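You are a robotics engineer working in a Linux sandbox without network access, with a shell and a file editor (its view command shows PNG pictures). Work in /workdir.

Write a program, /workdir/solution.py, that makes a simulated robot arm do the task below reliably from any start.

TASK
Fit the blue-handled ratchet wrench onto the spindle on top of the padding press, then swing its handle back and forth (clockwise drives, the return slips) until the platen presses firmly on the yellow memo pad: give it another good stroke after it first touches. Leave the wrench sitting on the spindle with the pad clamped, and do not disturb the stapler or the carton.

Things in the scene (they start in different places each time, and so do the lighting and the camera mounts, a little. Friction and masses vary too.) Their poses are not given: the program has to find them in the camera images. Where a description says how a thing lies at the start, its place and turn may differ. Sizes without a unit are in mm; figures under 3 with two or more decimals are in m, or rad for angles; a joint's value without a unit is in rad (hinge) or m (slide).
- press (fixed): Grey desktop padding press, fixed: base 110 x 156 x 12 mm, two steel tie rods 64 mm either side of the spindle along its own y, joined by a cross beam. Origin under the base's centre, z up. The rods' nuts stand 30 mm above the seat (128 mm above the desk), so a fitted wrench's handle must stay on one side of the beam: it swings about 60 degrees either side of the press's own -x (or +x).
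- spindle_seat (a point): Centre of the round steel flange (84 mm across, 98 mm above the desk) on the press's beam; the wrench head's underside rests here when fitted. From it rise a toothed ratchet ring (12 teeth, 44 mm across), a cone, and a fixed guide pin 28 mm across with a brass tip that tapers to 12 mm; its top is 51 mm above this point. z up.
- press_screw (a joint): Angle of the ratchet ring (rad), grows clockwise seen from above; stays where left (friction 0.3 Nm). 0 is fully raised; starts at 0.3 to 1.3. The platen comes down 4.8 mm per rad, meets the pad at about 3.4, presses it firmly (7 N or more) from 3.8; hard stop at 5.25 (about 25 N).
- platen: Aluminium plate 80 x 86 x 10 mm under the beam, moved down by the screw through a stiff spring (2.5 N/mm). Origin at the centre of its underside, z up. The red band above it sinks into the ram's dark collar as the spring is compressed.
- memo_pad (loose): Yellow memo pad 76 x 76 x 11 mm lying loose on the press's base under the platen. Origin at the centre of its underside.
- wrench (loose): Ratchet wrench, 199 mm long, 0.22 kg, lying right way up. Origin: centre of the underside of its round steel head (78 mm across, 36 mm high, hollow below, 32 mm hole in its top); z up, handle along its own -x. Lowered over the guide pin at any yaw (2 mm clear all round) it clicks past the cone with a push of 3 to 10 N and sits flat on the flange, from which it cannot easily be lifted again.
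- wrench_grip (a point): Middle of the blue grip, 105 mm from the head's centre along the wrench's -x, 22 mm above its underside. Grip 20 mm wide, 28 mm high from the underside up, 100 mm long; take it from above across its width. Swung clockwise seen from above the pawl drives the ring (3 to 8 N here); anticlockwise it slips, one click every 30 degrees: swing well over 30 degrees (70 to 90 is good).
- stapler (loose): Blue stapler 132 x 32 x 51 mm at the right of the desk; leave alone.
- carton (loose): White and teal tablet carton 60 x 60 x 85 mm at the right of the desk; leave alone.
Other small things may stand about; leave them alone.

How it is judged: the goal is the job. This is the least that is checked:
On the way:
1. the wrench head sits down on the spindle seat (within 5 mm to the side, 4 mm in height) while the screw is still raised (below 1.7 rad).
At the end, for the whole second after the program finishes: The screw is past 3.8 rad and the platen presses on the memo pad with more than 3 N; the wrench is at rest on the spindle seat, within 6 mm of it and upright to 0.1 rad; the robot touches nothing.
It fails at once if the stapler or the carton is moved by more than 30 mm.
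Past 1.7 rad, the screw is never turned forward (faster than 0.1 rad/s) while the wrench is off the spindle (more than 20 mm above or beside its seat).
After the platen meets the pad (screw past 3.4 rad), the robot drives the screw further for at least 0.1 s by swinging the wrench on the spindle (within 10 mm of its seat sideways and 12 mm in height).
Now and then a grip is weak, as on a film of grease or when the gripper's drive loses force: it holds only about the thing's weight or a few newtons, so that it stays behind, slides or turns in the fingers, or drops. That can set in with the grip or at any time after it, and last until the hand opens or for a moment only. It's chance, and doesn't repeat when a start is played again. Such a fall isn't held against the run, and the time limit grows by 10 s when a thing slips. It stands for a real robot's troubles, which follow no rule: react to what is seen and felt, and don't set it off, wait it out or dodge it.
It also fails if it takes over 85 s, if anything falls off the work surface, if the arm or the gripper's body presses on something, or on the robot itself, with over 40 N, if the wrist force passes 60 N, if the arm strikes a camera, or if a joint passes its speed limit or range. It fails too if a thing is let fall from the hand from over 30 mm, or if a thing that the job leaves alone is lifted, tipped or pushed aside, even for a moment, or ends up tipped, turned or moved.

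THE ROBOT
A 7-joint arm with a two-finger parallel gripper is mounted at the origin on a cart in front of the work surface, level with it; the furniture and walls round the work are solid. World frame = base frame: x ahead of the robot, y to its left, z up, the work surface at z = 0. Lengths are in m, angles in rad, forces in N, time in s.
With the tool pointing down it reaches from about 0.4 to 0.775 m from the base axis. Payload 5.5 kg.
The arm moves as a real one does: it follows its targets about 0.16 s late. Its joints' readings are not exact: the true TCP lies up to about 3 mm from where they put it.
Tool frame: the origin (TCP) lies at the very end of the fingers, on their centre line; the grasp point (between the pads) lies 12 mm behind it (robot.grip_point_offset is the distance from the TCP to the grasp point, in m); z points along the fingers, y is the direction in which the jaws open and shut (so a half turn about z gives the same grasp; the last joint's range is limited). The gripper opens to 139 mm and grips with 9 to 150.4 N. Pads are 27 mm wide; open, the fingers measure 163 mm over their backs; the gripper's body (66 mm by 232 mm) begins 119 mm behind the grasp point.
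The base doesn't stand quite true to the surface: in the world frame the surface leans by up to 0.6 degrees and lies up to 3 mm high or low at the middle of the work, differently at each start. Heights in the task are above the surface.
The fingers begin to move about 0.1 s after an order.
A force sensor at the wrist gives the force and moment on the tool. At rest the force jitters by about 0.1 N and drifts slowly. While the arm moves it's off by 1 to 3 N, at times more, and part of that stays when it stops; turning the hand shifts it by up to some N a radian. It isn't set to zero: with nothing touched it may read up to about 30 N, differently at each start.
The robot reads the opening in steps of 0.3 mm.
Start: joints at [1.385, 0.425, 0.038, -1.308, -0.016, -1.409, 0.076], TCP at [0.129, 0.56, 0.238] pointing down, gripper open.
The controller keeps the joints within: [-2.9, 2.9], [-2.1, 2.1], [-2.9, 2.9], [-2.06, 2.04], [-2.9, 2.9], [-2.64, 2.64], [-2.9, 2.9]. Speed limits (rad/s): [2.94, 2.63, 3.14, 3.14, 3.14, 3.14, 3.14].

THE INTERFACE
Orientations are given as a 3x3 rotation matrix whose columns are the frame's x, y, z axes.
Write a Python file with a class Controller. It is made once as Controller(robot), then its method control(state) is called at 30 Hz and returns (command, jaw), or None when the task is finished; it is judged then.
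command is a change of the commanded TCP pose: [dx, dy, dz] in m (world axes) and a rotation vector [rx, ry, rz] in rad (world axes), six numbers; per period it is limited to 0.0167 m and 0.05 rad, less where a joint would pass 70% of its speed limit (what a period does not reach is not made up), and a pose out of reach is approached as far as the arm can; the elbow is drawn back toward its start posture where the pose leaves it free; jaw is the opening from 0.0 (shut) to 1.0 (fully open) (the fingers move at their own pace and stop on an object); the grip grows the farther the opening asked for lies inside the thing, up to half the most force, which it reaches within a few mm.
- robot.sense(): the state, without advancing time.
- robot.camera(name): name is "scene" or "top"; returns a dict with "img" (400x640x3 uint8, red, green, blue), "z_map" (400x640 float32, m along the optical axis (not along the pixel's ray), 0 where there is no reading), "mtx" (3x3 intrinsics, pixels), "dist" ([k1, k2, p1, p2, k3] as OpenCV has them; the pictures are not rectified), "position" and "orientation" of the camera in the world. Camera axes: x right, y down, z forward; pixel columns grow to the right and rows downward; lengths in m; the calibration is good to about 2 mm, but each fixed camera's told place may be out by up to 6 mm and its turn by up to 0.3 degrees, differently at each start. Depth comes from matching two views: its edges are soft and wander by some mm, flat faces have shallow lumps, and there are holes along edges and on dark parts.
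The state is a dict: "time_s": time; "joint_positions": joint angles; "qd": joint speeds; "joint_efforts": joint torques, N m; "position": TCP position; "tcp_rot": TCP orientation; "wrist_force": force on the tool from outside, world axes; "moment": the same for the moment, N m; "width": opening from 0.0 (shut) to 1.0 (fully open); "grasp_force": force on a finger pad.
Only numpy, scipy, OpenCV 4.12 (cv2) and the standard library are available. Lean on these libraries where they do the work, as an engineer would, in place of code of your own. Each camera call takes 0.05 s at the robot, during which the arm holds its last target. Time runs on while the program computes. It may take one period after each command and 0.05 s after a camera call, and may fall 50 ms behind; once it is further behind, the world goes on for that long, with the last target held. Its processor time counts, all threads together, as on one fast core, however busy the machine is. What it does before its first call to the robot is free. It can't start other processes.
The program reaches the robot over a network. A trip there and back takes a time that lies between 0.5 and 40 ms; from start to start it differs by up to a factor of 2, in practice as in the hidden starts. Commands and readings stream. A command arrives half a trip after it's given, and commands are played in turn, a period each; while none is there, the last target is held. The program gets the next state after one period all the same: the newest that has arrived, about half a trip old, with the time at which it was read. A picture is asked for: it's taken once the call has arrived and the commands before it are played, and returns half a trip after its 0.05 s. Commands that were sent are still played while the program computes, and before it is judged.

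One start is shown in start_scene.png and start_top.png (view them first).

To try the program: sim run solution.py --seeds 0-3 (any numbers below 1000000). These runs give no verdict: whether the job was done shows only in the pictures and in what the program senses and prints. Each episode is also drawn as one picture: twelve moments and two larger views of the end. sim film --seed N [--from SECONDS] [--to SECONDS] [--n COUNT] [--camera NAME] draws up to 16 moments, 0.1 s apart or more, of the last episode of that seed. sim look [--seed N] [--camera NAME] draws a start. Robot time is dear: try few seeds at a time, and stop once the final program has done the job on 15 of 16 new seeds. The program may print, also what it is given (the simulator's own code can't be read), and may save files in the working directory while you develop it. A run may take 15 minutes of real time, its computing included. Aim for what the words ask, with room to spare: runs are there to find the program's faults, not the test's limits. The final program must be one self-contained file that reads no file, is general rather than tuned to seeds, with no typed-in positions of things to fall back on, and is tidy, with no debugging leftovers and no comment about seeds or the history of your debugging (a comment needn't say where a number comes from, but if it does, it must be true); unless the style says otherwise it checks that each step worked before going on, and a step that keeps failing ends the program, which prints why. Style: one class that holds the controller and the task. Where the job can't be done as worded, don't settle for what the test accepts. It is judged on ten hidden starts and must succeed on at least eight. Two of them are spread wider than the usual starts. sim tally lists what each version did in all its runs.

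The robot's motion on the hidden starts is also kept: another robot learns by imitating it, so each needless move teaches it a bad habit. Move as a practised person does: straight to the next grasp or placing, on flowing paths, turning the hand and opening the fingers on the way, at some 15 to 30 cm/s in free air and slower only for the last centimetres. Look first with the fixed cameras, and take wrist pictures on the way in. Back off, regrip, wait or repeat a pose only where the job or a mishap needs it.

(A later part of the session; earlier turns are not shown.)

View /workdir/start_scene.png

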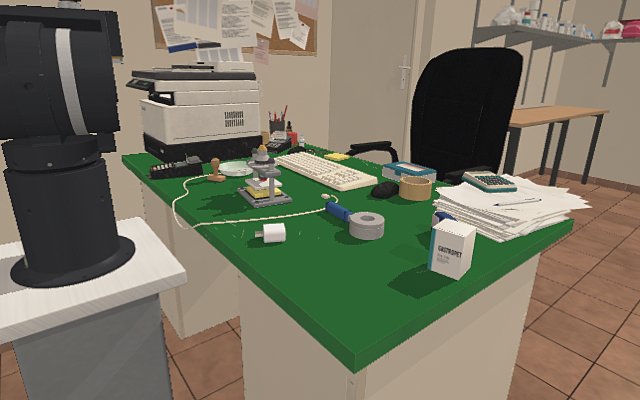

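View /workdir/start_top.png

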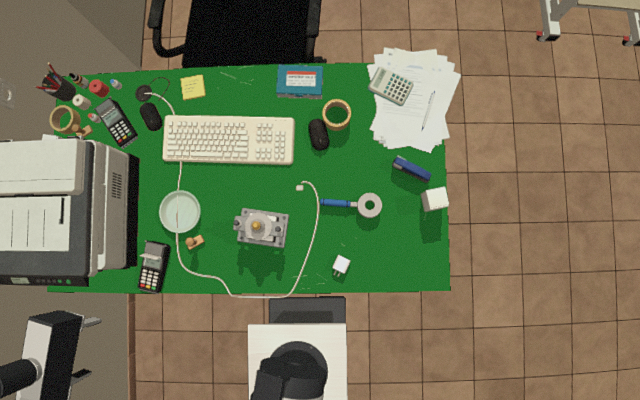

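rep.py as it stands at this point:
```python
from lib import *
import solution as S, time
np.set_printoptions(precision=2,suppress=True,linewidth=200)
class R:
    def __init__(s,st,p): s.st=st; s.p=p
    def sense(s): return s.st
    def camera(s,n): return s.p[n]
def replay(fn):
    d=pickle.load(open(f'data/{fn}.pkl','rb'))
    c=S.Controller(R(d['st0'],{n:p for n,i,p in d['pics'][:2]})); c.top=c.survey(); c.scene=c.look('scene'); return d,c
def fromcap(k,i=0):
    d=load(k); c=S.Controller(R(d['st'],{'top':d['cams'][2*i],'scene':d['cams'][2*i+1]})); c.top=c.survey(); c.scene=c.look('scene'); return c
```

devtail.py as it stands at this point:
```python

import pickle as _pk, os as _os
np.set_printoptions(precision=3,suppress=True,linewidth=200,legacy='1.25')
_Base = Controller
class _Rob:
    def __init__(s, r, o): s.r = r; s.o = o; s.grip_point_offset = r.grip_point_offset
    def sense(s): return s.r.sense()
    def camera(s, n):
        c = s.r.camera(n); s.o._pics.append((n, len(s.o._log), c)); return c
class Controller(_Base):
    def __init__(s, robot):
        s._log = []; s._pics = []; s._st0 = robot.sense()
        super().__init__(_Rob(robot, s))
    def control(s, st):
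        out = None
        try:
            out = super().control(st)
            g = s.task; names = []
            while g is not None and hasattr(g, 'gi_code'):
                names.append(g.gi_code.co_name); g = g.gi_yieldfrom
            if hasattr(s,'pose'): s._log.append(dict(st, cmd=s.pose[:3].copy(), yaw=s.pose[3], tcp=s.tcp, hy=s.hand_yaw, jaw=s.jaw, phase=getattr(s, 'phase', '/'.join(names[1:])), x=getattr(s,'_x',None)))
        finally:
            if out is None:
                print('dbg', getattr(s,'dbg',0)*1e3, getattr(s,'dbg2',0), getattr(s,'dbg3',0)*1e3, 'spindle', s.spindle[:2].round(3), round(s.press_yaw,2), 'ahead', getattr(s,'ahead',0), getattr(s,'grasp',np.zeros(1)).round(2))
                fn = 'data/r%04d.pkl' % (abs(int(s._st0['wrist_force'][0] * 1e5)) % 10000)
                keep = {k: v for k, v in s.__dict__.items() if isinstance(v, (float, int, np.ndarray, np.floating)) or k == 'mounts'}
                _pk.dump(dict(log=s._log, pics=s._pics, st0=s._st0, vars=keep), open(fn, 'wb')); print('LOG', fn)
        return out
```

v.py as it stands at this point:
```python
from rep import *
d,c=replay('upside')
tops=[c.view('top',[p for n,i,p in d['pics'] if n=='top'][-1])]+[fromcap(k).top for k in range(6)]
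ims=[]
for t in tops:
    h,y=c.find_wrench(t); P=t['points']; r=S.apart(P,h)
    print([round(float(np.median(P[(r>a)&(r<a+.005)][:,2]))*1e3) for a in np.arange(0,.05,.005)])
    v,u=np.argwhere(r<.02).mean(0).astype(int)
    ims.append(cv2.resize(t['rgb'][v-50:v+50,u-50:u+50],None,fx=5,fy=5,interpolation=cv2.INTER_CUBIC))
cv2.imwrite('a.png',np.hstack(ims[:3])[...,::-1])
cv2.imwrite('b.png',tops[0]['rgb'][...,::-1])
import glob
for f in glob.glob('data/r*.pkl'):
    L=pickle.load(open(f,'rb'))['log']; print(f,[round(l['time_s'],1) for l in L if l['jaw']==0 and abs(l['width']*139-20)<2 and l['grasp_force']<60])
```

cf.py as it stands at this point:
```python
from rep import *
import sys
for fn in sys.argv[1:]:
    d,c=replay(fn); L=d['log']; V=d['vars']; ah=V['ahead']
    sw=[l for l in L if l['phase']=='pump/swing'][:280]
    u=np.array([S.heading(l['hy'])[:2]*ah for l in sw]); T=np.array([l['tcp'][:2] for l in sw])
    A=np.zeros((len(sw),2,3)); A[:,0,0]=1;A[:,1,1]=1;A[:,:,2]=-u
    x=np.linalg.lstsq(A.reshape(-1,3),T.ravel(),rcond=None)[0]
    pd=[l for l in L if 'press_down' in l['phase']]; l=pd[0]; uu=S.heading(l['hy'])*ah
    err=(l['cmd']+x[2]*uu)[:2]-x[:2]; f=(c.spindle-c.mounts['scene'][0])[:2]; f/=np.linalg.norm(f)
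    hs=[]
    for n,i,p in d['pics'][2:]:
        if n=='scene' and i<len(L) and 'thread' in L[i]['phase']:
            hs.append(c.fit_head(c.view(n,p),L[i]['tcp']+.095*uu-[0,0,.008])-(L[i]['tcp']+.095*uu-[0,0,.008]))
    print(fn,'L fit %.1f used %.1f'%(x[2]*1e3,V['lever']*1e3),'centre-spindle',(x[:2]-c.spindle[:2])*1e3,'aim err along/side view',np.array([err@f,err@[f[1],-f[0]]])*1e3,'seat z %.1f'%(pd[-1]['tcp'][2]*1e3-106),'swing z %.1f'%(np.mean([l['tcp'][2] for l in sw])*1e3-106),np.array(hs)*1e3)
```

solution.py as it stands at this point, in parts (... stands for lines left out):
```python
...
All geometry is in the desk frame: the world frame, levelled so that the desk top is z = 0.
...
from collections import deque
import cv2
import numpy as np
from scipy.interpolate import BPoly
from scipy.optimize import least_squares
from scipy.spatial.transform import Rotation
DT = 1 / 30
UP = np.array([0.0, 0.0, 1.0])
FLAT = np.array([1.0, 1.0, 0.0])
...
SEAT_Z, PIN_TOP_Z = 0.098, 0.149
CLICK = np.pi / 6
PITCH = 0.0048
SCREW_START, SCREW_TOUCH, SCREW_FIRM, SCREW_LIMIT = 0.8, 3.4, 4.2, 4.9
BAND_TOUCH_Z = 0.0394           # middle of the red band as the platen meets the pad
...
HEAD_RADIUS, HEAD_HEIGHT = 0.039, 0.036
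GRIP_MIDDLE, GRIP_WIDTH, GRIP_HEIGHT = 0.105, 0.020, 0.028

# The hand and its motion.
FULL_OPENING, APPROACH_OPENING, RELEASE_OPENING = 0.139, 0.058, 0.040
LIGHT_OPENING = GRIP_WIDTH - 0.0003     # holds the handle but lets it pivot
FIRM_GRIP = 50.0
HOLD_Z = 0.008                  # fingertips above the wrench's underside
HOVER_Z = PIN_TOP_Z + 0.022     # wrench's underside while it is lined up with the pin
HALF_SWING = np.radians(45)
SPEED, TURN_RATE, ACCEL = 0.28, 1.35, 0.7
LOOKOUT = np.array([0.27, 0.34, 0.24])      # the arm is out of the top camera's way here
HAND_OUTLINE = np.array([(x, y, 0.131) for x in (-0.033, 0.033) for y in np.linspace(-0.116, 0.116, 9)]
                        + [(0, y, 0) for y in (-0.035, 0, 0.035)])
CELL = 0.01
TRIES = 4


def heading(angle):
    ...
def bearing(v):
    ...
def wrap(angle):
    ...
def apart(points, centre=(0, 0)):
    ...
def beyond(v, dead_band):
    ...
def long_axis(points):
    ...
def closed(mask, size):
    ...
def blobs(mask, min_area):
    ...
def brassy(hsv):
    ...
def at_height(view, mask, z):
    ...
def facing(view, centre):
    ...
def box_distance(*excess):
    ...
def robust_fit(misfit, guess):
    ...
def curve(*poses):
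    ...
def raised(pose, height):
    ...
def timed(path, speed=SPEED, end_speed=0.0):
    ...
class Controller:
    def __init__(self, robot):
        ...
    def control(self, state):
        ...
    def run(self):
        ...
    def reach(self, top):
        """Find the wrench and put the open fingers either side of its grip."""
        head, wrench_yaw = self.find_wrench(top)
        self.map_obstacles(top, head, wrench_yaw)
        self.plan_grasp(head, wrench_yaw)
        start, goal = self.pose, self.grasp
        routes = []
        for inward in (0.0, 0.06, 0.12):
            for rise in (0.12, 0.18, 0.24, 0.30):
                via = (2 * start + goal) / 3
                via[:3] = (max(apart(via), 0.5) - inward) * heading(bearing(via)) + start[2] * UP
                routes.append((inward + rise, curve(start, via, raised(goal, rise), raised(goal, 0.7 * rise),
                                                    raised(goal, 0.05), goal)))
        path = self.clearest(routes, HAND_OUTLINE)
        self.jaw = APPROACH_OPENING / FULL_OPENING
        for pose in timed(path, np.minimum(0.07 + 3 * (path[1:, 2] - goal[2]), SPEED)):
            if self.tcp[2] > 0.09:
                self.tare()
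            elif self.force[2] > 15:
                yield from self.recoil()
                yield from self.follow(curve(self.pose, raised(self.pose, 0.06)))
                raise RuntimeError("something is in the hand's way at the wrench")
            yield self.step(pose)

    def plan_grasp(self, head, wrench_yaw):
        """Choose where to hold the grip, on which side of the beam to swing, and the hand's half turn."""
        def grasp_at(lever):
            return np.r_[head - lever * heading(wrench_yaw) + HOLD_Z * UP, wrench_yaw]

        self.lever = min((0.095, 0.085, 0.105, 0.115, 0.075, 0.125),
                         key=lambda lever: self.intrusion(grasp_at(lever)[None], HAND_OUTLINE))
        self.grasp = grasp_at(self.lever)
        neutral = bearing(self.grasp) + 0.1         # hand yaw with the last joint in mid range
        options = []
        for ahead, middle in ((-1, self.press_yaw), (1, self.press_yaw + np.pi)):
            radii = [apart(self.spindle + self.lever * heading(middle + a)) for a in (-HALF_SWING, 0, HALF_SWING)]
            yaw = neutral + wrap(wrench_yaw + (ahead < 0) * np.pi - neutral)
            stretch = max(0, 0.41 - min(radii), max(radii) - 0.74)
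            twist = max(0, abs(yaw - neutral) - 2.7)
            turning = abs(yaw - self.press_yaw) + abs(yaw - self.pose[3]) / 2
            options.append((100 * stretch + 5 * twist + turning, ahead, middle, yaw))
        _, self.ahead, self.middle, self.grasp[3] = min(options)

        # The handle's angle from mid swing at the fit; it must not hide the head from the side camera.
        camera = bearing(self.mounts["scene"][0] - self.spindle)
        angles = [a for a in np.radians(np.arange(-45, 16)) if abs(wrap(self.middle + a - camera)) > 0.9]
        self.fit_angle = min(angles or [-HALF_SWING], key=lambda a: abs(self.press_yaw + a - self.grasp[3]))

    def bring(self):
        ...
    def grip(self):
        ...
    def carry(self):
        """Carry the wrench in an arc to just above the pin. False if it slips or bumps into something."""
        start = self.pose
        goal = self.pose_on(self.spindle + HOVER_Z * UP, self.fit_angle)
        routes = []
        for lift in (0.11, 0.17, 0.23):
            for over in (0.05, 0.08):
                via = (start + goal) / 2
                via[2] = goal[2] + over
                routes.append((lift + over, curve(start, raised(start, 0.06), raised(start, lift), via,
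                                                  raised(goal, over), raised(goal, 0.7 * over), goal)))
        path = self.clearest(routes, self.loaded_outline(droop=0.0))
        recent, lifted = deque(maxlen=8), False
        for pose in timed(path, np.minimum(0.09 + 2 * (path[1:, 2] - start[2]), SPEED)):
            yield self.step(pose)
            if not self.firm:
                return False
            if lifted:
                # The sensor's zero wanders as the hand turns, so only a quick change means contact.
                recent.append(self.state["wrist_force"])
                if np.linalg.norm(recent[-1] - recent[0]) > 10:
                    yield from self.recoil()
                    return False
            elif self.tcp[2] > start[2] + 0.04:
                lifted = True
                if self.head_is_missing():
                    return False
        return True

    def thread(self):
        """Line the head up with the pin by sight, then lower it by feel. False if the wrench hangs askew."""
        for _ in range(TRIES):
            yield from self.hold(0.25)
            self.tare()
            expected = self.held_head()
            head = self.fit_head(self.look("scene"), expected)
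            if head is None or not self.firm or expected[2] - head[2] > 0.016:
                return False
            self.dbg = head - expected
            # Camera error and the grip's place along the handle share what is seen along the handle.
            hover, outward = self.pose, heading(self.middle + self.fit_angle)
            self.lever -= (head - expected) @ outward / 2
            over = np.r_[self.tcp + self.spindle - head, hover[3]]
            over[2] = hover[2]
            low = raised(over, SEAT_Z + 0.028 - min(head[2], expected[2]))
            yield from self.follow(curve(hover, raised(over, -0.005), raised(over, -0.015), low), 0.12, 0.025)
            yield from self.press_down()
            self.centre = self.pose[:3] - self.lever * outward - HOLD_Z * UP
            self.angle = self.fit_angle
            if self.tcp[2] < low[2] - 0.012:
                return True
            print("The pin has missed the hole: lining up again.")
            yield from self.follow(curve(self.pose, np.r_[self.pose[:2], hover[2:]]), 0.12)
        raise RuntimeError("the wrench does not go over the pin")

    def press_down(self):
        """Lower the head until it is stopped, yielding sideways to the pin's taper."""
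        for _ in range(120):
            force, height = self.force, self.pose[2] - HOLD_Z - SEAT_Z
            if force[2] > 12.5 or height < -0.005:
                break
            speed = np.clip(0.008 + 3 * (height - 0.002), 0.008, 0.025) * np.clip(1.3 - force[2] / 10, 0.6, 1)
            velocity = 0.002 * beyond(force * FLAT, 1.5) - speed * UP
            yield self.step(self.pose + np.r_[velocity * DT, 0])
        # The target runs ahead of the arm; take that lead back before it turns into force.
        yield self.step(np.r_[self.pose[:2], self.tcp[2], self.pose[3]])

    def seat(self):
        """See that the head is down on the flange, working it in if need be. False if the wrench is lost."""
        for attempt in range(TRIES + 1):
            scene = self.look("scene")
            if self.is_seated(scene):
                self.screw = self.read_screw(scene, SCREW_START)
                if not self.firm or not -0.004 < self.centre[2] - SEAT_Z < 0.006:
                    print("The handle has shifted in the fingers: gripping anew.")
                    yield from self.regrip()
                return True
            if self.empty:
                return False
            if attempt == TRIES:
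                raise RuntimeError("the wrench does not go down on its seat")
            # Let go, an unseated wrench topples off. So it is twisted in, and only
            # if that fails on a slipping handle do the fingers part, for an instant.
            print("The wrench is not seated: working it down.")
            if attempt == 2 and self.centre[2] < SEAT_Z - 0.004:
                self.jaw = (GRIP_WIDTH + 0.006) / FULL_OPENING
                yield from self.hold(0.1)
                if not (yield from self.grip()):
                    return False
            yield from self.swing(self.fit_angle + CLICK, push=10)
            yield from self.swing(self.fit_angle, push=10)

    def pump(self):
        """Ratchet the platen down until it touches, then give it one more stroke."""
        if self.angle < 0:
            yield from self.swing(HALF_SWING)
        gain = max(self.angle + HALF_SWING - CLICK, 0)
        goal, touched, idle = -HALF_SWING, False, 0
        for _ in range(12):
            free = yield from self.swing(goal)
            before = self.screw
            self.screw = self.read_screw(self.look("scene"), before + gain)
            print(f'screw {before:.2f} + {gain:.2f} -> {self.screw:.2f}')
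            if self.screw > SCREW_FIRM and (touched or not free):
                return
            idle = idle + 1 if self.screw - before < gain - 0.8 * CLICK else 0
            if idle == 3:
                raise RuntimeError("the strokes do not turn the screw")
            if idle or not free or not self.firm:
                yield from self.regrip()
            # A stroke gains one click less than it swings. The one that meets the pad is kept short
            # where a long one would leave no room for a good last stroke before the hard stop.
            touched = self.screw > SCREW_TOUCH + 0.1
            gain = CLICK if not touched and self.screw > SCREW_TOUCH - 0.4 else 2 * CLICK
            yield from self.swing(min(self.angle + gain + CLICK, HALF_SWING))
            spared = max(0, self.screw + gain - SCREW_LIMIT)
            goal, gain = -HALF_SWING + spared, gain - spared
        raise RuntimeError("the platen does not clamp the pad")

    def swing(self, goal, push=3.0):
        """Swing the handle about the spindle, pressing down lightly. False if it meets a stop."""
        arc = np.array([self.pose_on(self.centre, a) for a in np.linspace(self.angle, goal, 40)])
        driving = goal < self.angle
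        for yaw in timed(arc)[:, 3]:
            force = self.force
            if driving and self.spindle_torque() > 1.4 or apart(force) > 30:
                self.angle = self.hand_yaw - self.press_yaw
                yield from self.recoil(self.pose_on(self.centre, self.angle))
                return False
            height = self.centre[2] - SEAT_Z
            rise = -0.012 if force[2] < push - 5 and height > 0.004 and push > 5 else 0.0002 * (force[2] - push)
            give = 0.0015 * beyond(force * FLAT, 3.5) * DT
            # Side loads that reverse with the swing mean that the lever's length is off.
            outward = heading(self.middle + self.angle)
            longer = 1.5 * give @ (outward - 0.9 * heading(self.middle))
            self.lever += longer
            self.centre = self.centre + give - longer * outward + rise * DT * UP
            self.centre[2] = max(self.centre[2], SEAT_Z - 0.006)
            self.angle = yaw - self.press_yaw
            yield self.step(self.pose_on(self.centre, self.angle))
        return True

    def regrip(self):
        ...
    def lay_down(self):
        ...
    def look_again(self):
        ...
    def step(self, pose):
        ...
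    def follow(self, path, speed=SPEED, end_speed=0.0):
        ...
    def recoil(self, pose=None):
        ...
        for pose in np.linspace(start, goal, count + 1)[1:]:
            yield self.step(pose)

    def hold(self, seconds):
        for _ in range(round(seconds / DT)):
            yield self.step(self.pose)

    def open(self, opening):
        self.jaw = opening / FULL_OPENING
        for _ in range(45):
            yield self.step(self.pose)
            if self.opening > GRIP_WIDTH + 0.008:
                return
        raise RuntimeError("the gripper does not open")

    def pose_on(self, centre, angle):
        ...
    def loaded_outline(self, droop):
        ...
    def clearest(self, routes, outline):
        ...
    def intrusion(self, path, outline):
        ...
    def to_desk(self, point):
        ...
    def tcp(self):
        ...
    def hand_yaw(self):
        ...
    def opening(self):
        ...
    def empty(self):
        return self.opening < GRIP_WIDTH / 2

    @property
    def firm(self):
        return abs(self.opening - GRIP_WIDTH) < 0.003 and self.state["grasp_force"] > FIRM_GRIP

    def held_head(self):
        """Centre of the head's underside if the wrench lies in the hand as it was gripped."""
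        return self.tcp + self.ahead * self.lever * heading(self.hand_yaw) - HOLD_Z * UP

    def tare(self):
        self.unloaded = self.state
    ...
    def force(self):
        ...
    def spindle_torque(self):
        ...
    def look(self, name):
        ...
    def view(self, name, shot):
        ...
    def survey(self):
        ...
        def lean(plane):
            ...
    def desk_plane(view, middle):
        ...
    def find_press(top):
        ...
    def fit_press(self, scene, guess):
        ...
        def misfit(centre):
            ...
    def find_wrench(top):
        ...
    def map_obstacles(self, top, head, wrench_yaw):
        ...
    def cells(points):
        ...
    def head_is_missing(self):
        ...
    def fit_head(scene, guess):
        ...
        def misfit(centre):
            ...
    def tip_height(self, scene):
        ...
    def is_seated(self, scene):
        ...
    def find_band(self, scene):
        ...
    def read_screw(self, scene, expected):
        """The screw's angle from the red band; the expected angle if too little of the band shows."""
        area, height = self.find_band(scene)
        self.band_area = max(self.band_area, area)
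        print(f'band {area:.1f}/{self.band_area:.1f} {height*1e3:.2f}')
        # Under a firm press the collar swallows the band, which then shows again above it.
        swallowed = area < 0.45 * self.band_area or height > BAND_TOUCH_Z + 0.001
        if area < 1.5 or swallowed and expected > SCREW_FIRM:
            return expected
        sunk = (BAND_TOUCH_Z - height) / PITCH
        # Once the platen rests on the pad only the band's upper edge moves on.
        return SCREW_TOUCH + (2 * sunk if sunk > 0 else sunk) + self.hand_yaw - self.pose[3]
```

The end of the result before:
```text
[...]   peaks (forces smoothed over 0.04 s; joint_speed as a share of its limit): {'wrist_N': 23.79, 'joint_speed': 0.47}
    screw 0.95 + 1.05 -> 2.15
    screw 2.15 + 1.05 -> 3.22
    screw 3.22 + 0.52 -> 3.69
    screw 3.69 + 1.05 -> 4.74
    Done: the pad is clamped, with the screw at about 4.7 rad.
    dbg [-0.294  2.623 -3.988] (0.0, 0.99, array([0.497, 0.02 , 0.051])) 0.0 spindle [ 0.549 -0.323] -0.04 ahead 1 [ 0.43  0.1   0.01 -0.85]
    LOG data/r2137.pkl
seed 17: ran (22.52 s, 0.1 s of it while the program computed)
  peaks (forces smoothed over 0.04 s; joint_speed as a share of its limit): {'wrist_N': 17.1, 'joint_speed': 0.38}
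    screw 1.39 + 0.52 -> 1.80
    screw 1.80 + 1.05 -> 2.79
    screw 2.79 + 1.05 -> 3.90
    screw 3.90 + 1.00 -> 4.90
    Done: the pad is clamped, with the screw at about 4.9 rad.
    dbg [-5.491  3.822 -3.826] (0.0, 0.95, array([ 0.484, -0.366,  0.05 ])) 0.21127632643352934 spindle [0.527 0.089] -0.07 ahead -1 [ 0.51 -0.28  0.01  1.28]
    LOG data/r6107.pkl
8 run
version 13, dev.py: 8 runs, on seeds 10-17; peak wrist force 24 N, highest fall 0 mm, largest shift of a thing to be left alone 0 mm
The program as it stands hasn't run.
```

```bash
cd /workdir; python3 cf.py r3817 r9967 r1456 r0537 r2029 r0793 r2137 r6107; python3 pl.py r3817 3 24 a.png; python3 pl.py r1456 2 13 b.png; python3 pl.py r9967 2 23 c.png
```

View /workdir/a.png

View /workdir/b.png

View /workdir/c.png

```text
r3817 L fit 97.3 used 97.0 centre-spindle [-0.21 -1.81] aim err along/side view [-1.44 -5.77] seat z 11.0 swing z -0.6 [[ 3.43 -0.25  0.18]]
r9967 L fit 91.8 used 91.0 centre-spindle [ 4.73 -0.97] aim err along/side view [-0.72  0.77] seat z 2.2 swing z 4.1 [[-1.94  1.21 -8.31]]
r1456 L fit 94.7 used 94.4 centre-spindle [ 1.39 -2.97] aim err along/side view [ 0.41 -3.33] seat z 13.7 swing z 1.7 [[ 1.14  0.36 -3.52]]
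r0537 L fit 94.0 used 92.0 centre-spindle [ 3.83 -2.15] aim err along/side view [-1.41  1.7 ] seat z 1.6 swing z 2.5 [[-5.19  4.38 -2.89]]
r2029 L fit 103.7 used 103.6 centre-spindle [ 3.08 -8.44] aim err along/side view [-1.67  1.3 ] seat z 0.8 swing z 1.8 [[ 4.44  5.39 -1.3 ]]
r0793 L fit 96.3 used 94.9 centre-spindle [ 2.91 -0.28] aim err along/side view [-2.    0.71] seat z 0.7 swing z 1.7 [[-1.56  1.43 -3.16]]
r2137 L fit 98.9 used 100.0 centre-spindle [ 4.38 -3.52] aim err along/side view [-2.71  0.62] seat z 1.2 swing z 2.3 [[-0.05  2.85 -3.99]]
r6107 L fit 97.3 used 97.4 centre-spindle [ 3.39 -4.25] aim err along/side view [-0.04 -0.22] seat z 1.1 swing z 1.9 [[-5.47  3.72 -3.83]]
```

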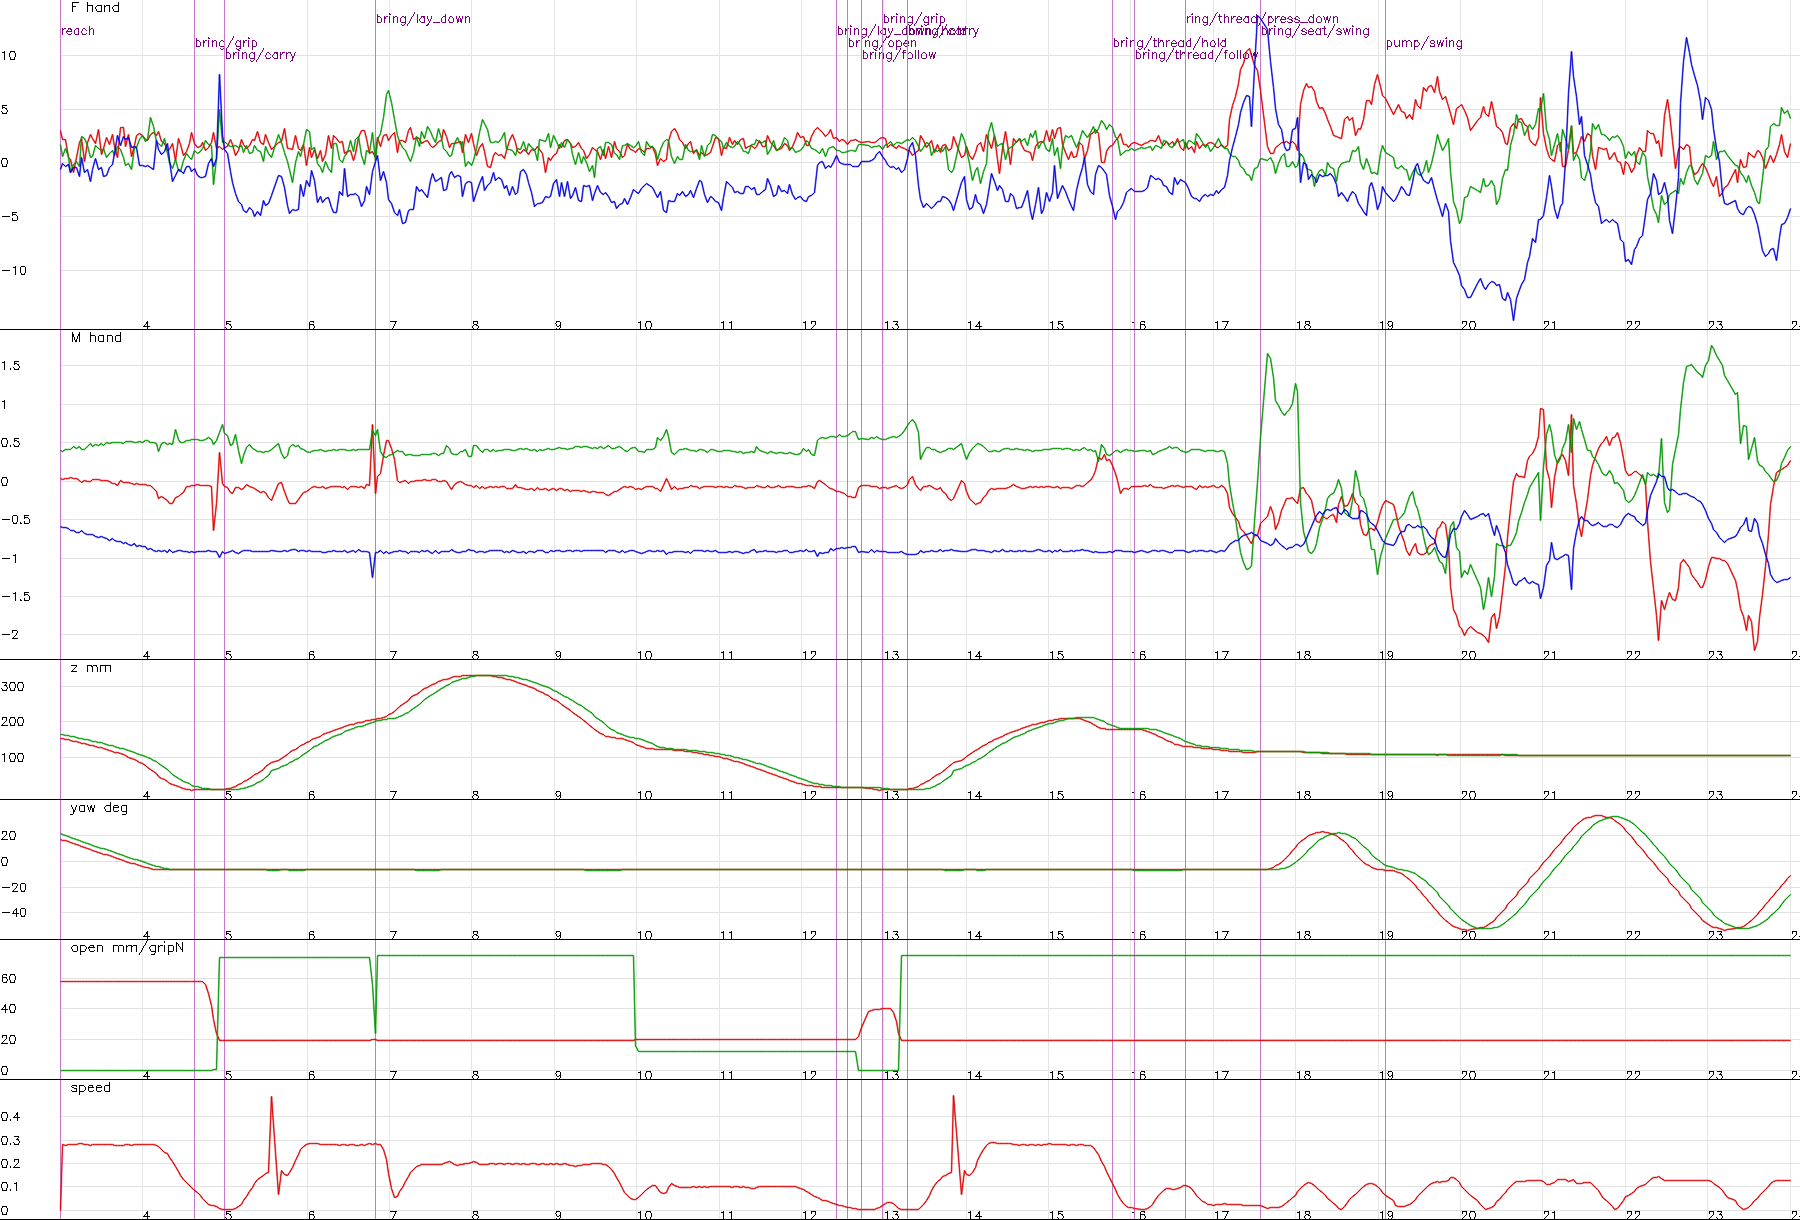

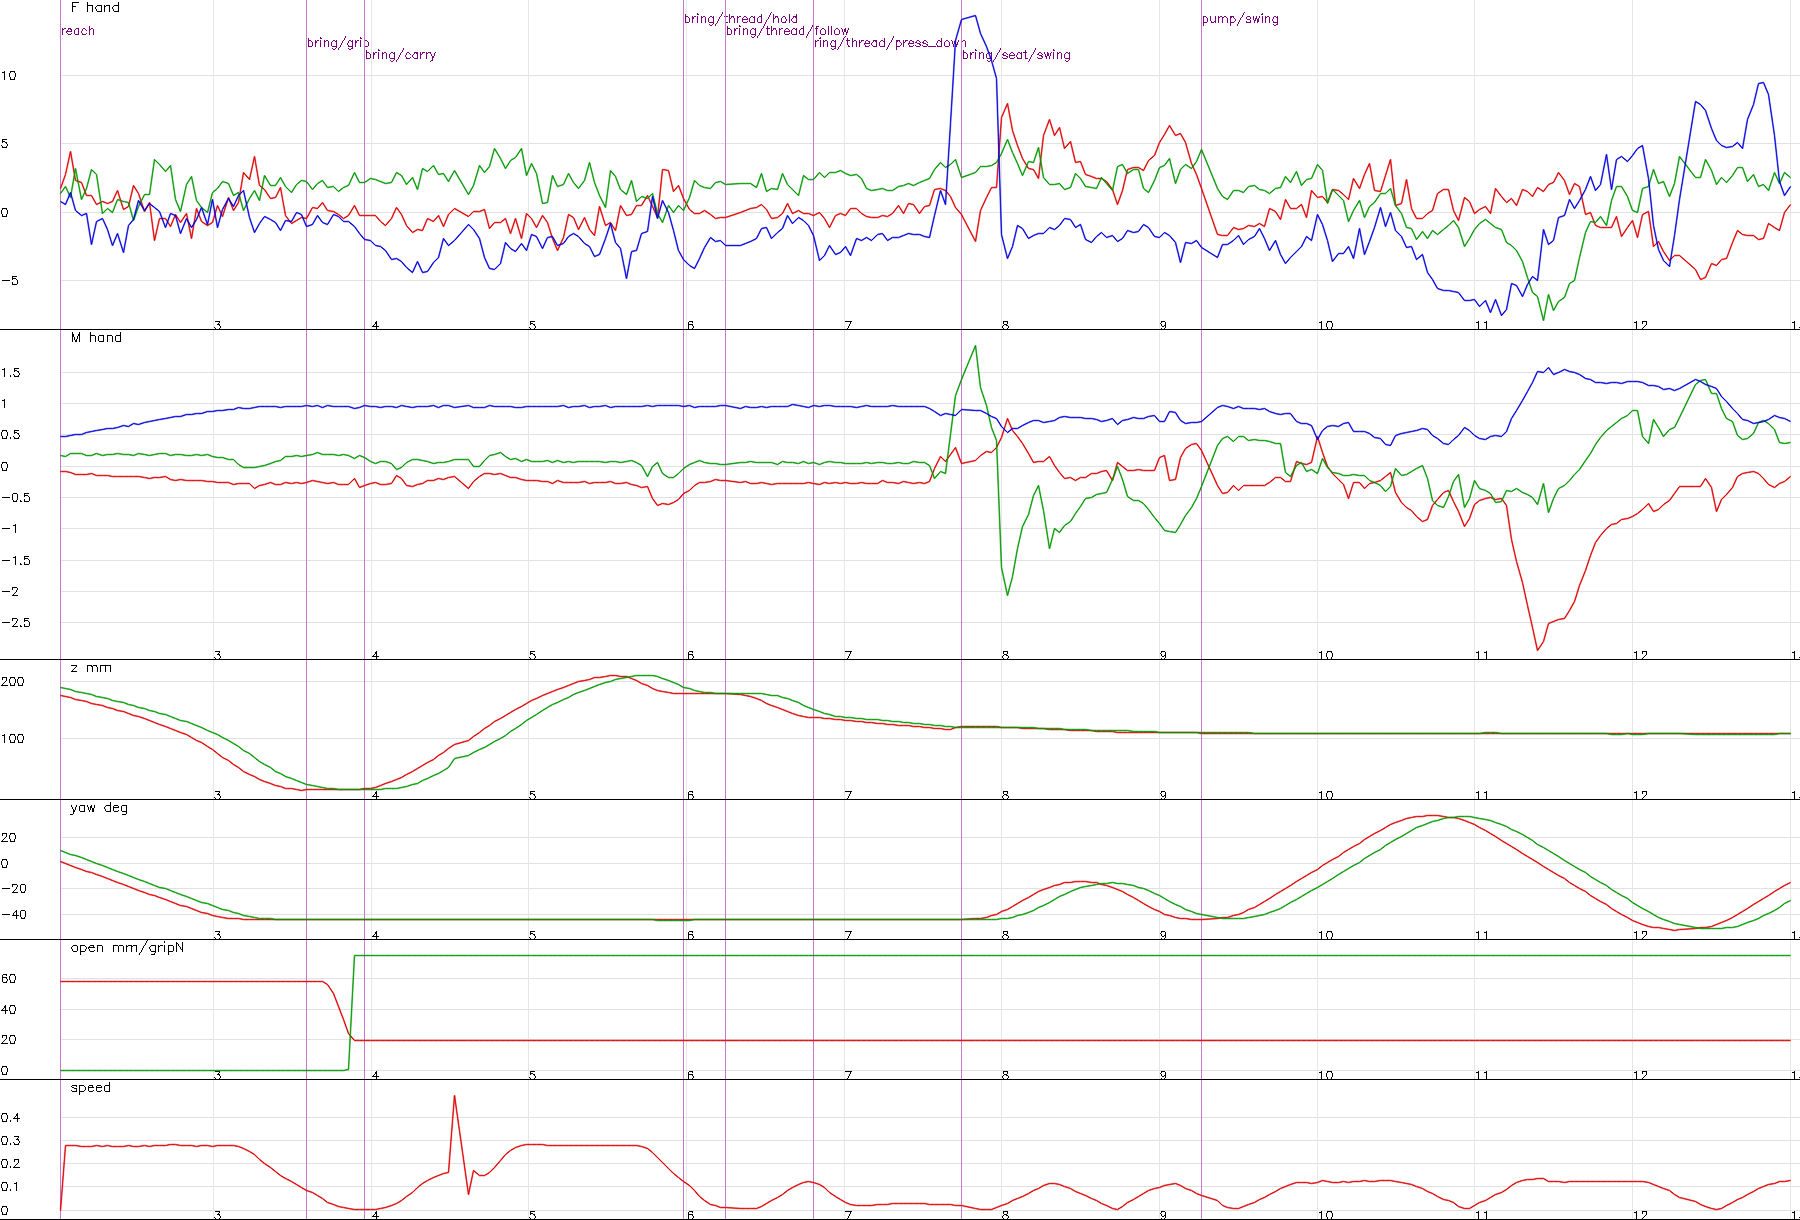

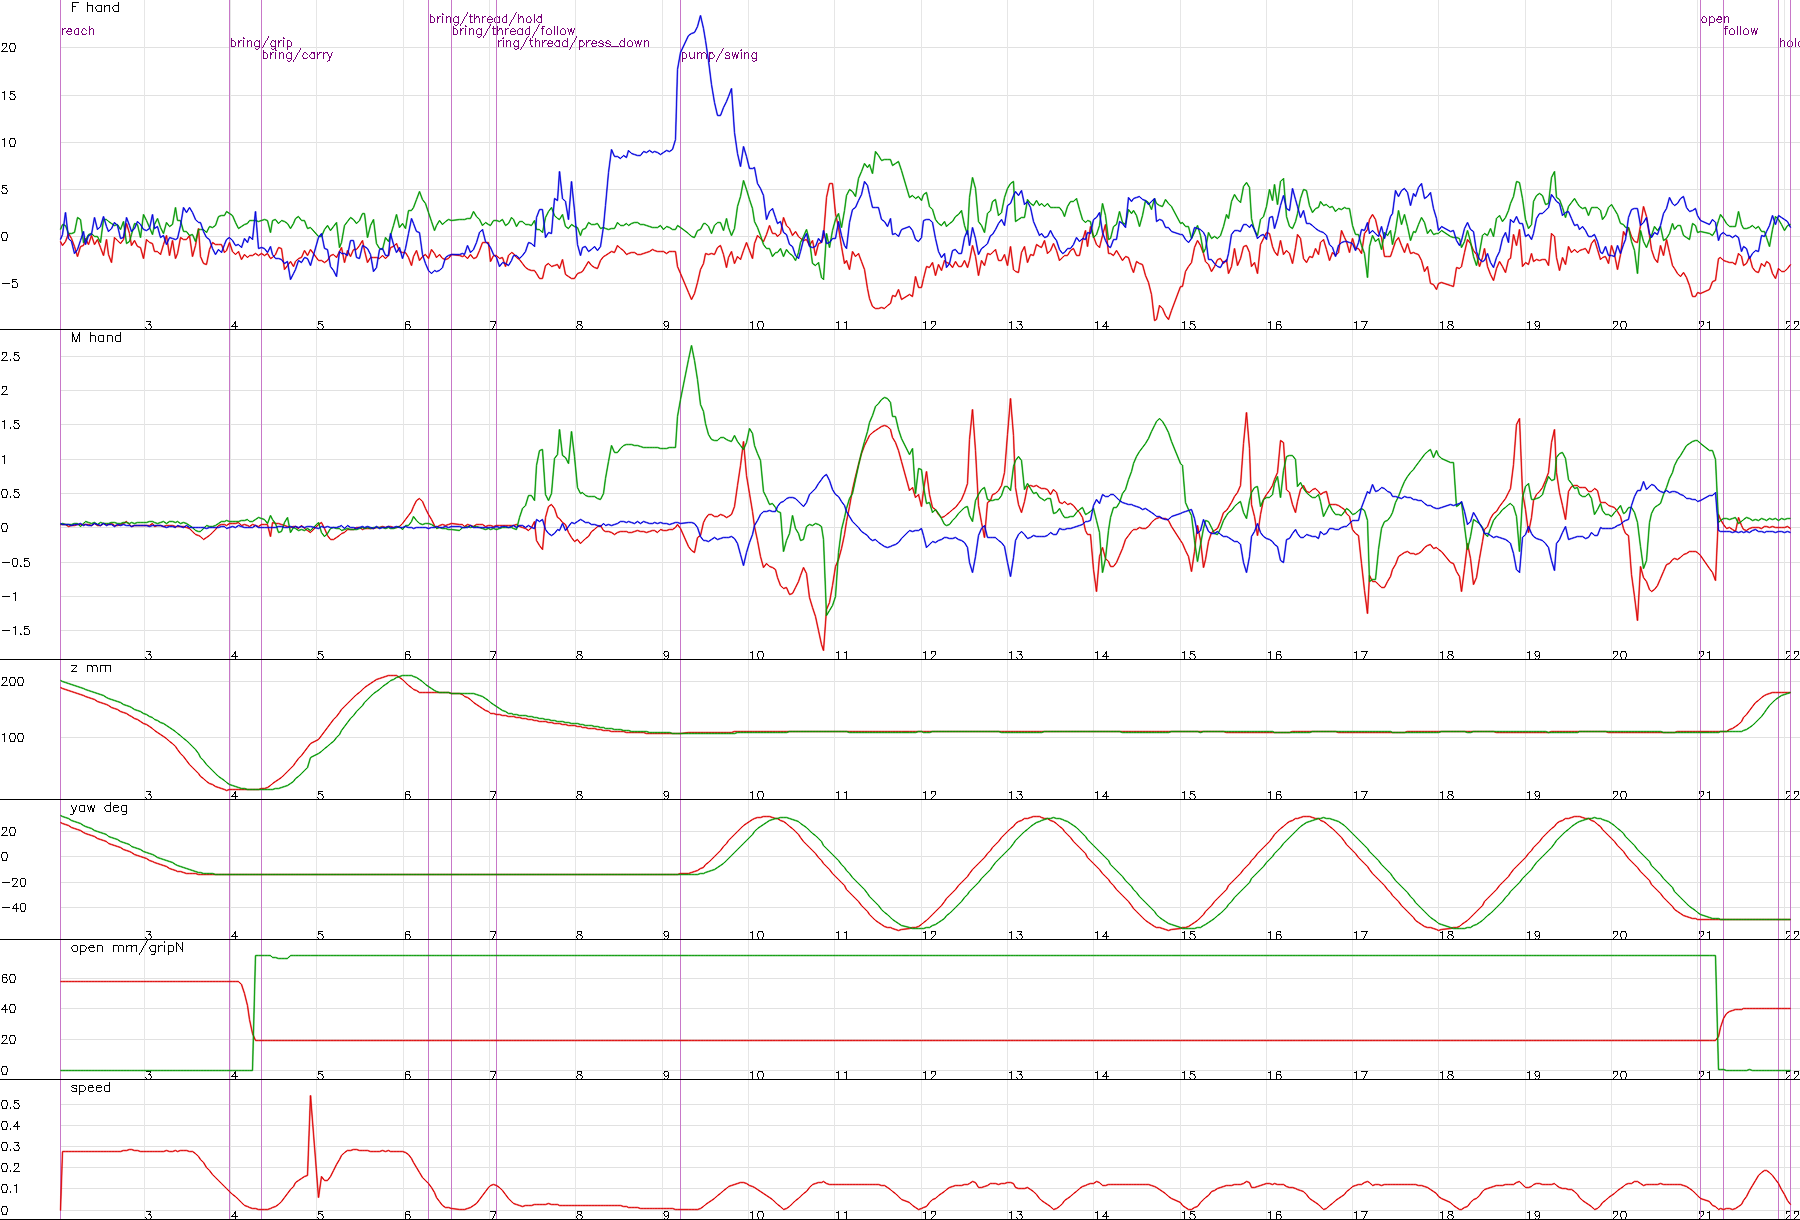

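```bash
cd /workdir; python3 - <<'E'
s=open('solution.py').read()
def rp(a,b):
    global s
    assert s.count(a)==1,a
    s=s.replace(a,b)
s=''.join(l for l in s.splitlines(True) if 'self.dbg' not in l and "print(f'screw" not in l and "print(f'band" not in l)
rp("recent, lifted = deque(maxlen=8), False","recent, lifted, weak = deque(maxlen=8), False, 0")
rp('''            if not self.firm:
                return False
            if lifted:''','''            weak = 0 if self.firm else weak + 1
            if self.empty or weak > 4:
                return False
            if lifted:''')
rp('''            yield from self.swing(self.fit_angle + CLICK, push=10)
            yield from self.swing(self.fit_angle, push=10)
''','''            yield from self.swing(self.fit_angle + (0 if attempt % 2 else TWIST), seating=True)
            yield from self.press_down()
''')
rp("HALF_SWING = np.radians(45)\n","HALF_SWING = np.radians(45)\nTWIST = np.radians(25)          # frees a pawl that has caught on the way down\n")
rp('''    def swing(self, goal, push=3.0):
        """Swing the handle about the spindle, pressing down lightly. False if it meets a stop."""
''','''    def swing(self, goal, seating=False):
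        """Swing the handle about the spindle while pressing down a little. False if it meets a stop."""
''')
rp('''            height = self.centre[2] - SEAT_Z
            rise = -0.012 if force[2] < push - 5 and height > 0.004 and push > 5 else 0.0002 * (force[2] - push)
''','''            if seating and force[2] < 6 and self.centre[2] > SEAT_Z + 0.005:
                rise = -0.015
            else:
                rise = 0.0002 * (force[2] - (10 if seating else 3))
''')
rp('''            self.centre = self.pose[:3] - self.lever * outward - HOLD_Z * UP
            self.angle = self.fit_angle
''','')
rp('''        yield self.step(np.r_[self.pose[:2], self.tcp[2], self.pose[3]])
''','''        yield self.step(np.r_[self.pose[:2], min(self.tcp[2], self.pose[2] + 0.004), self.pose[3]])
        self.angle = self.pose[3] - self.press_yaw
        self.centre = self.pose[:3] - self.lever * heading(self.middle + self.angle) - HOLD_Z * UP
''')
rp('''if attempt == 2 and self.centre[2] < SEAT_Z - 0.004:''','''if attempt == 2 and self.slid_down:''')
rp('''if not self.firm or not -0.004 < self.centre[2] - SEAT_Z < 0.006:''','''if not self.firm or self.slid_down or self.centre[2] > SEAT_Z + 0.006:''')
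rp('''    def held_head(self):''','''    @property
    def slid_down(self):
        """Whether the hand has sunk lower than a wrench on the spindle would let it."""
        return self.centre[2] < SEAT_Z - 0.003

    def held_head(self):''')
rp("self.spindle_torque() > 1.4","self.spindle_torque() > 1.8")
rp('''            yield self.step(pose)

    def plan_grasp''','''            yield self.step(pose)
        if apart(self.tcp, goal) > 0.004 or abs(self.hand_yaw - goal[3]) > 0.03:
            yield from self.settle()

    def plan_grasp''')
rp('''            yield from self.hold(0.25)
            self.tare()
''','''            yield from self.settle()
            self.tare()
''')
rp('''    def open(self, opening):''','''    def settle(self):
        """Let the arm arrive, and make up any part of the move that its limits have cut off."""
        goal = self.pose
        for _ in range(TRIES):
            yield from self.hold(0.27)
            if np.linalg.norm(self.tcp - goal[:3]) < 0.006 and abs(self.hand_yaw - goal[3]) < 0.03:
                return
            yield from self.hold(0.2)
            self.pose, self.rot = np.r_[self.tcp, self.hand_yaw], self.state["tcp_rot"]
            yield from self.follow(curve(self.pose, goal), 0.1)
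        raise RuntimeError("the arm cannot reach the pose it needs")

    def open(self, opening):''')
rp('''            yield from self.settle()
            self.tare()
''','''            yield from self.settle()
            self.tare()
''')
rp("- camera)) > 0.9]","- camera)) > 0.92]")
open('solution.py','w').write(s)
d=open('devtail.py').read()
d=d.replace("print('dbg', getattr(s,'dbg',0)*1e3, getattr(s,'dbg2',0), getattr(s,'dbg3',0)*1e3, 'spindle'","print('screws', s._s, 'spindle'")
d=d.replace("    def control(s, st):\n        out = None","    _s = ()\n    def read_screw(s, *a):\n        v = super().read_screw(*a); s._s += (round(v, 2),); return v\n    def control(s, st):\n        out = None")
open('devtail.py','w').write(d)
E
cat > v.py <<'E'
from rep import *
import glob
for f in sorted(glob.glob('data/r*.pkl')):
    d,c=replay(f[5:-4]); L=d['log']; V=d['vars']
    ref=[l for l in L if 'thread/follow' in l['phase']]
    t=c.top; h,y=c.find_wrench(t); P=t['points']; patch=P[S.apart(P,h)<.052]
    mis=np.abs(np.interp(S.apart(patch,h),[0.008,0.02,0.033,0.045],[0.008,.036,.036,0])-patch[:,2]).mean()
    ring=np.median(P[np.abs(S.apart(P,h)-.024)<.005,2])
    tip=(S.apart(P,c.spindle)<.02)&S.brassy(t['hsv'])
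    near=S.apart(P,h); ann=(near>.02)&(near<.03)
    out=f'{f} mis {mis*1e3:.1f} ring {ring*1e3:.0f} brass px {tip.sum()} hsv {np.median(t["hsv"][tip],0)} steel {np.median(t["hsv"][ann],0)} band {c.band_area:.1f}'
    sw=[l for l in L if l['phase']=='pump/swing']
    if sw:
        r=ref[-1]; tau=[(l['moment']-r['moment']-np.cross(V['ahead']*V['lever']*S.heading(l['hy']),l['wrist_force']-r['wrist_force']))[2] for l in sw]
        out+=f' tau max {max(tau):.2f}'
    print(out)
E
python3 v.py
cat solution.py devtail.py > dev.py; cat >> dev.py <<'E'
_pg=Controller.plan_grasp
def pg(s,h,y):
    _pg(s,h,y); n=bearing(s.grasp)+.1
    s.ahead,s.middle,s.fit_angle=-1,s.press_yaw,-.5
    s.grasp[3]=n+wrap(y+np.pi-n)
Controller.plan_grasp=pg
E
sim run dev.py --seeds 0; cat solution.py devtail.py > dev.py; sim run dev.py --seeds 12
```

```text
data/r0537.pkl mis 6.8 ring 36 brass px 58 hsv [ 20. 135. 177.] steel [ 27.  22. 209.] band 14.0 tau max 0.84
data/r0793.pkl mis 4.6 ring 34 brass px 56 hsv [ 20. 124. 194.] steel [ 90.   3. 225.] band 10.4 tau max 0.65
data/r1070.pkl mis 6.0 ring 34 brass px 61 hsv [ 19. 140. 197.] steel [ 28.  16. 227.] band 15.9 tau max 0.65
data/r1456.pkl mis 5.5 ring 35 brass px 57 hsv [ 19. 130. 186.] steel [ 33.  12. 229.] band 13.6 tau max 0.58
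data/r2029.pkl mis 4.8 ring 36 brass px 59 hsv [ 19. 144. 192.] steel [ 15.  28. 209.] band 10.1 tau max 0.91
data/r2137.pkl mis 5.3 ring 33 brass px 58 hsv [ 20.  136.5 189. ] steel [ 30.  22. 227.] band 18.9 tau max 0.91
data/r2161.pkl mis 4.7 ring 36 brass px 58 hsv [ 19.  142.5 180.5] steel [ 18.   32.  201.5] band 11.0 tau max 0.65
data/r3163.pkl mis 5.7 ring 34 brass px 59 hsv [ 19. 142. 168.] steel [ 12.  25. 215.] band 15.0 tau max 0.61
data/r3412.pkl mis 5.4 ring 35 brass px 66 hsv [ 18. 146. 180.] steel [ 21.  38. 197.] band 18.1
data/r3817.pkl mis 5.1 ring 35 brass px 59 hsv [ 19. 136. 196.] steel [ 17.  26. 210.] band 6.7 tau max 0.69
data/r5960.pkl mis 6.6 ring 34 brass px 62 hsv [ 20. 137. 187.] steel [ 15.  21. 224.] band 6.8 tau max 0.79
data/r6107.pkl mis 6.2 ring 36 brass px 67 hsv [ 19. 136. 183.] steel [ 18.   39.5 207. ] band 12.4 tau max 0.44
data/r9967.pkl mis 4.5 ring 36 brass px 56 hsv [ 19.  143.  168.5] steel [ 19.  24. 217.] band 10.8 tau max 0.60
seed 0: ran (26.78 s, 0.09 s of it while the program computed)
  peaks (forces smoothed over 0.04 s; joint_speed as a share of its limit): {'wrist_N': 15.81, 'joint_speed': 0.36}
  printed:
    Done: the pad is clamped, with the screw at about 4.9 rad.
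    screws (0.39, 1.35, 2.37, 3.37, 4.03, 4.9) spindle [0.487 0.016] -0.27 ahead -1 [ 0.51 -0.2   0.01 -3.28]
    LOG data/r4426.pkl
seed 0 drawn, picture: /workdir/pics/film_30_0.png
1 run
seed 12: ran (23.55 s, 0.09 s of it while the program computed)
  peaks (forces smoothed over 0.04 s; joint_speed as a share of its limit): {'wrist_N': 14.95, 'joint_speed': 0.33}
  printed:
    The wrench is not seated: working it down.
    Done: the pad is clamped, with the screw at about 4.7 rad.
    screws (0.43, 1.56, 2.63, 3.67, 4.72) spindle [ 0.464 -0.187] -0.13 ahead -1 [ 0.6   0.03  0.01 -0.77]
    LOG data/r1456.pkl
seed 12 drawn, picture: /workdir/pics/film_31_12.png
1 run
```

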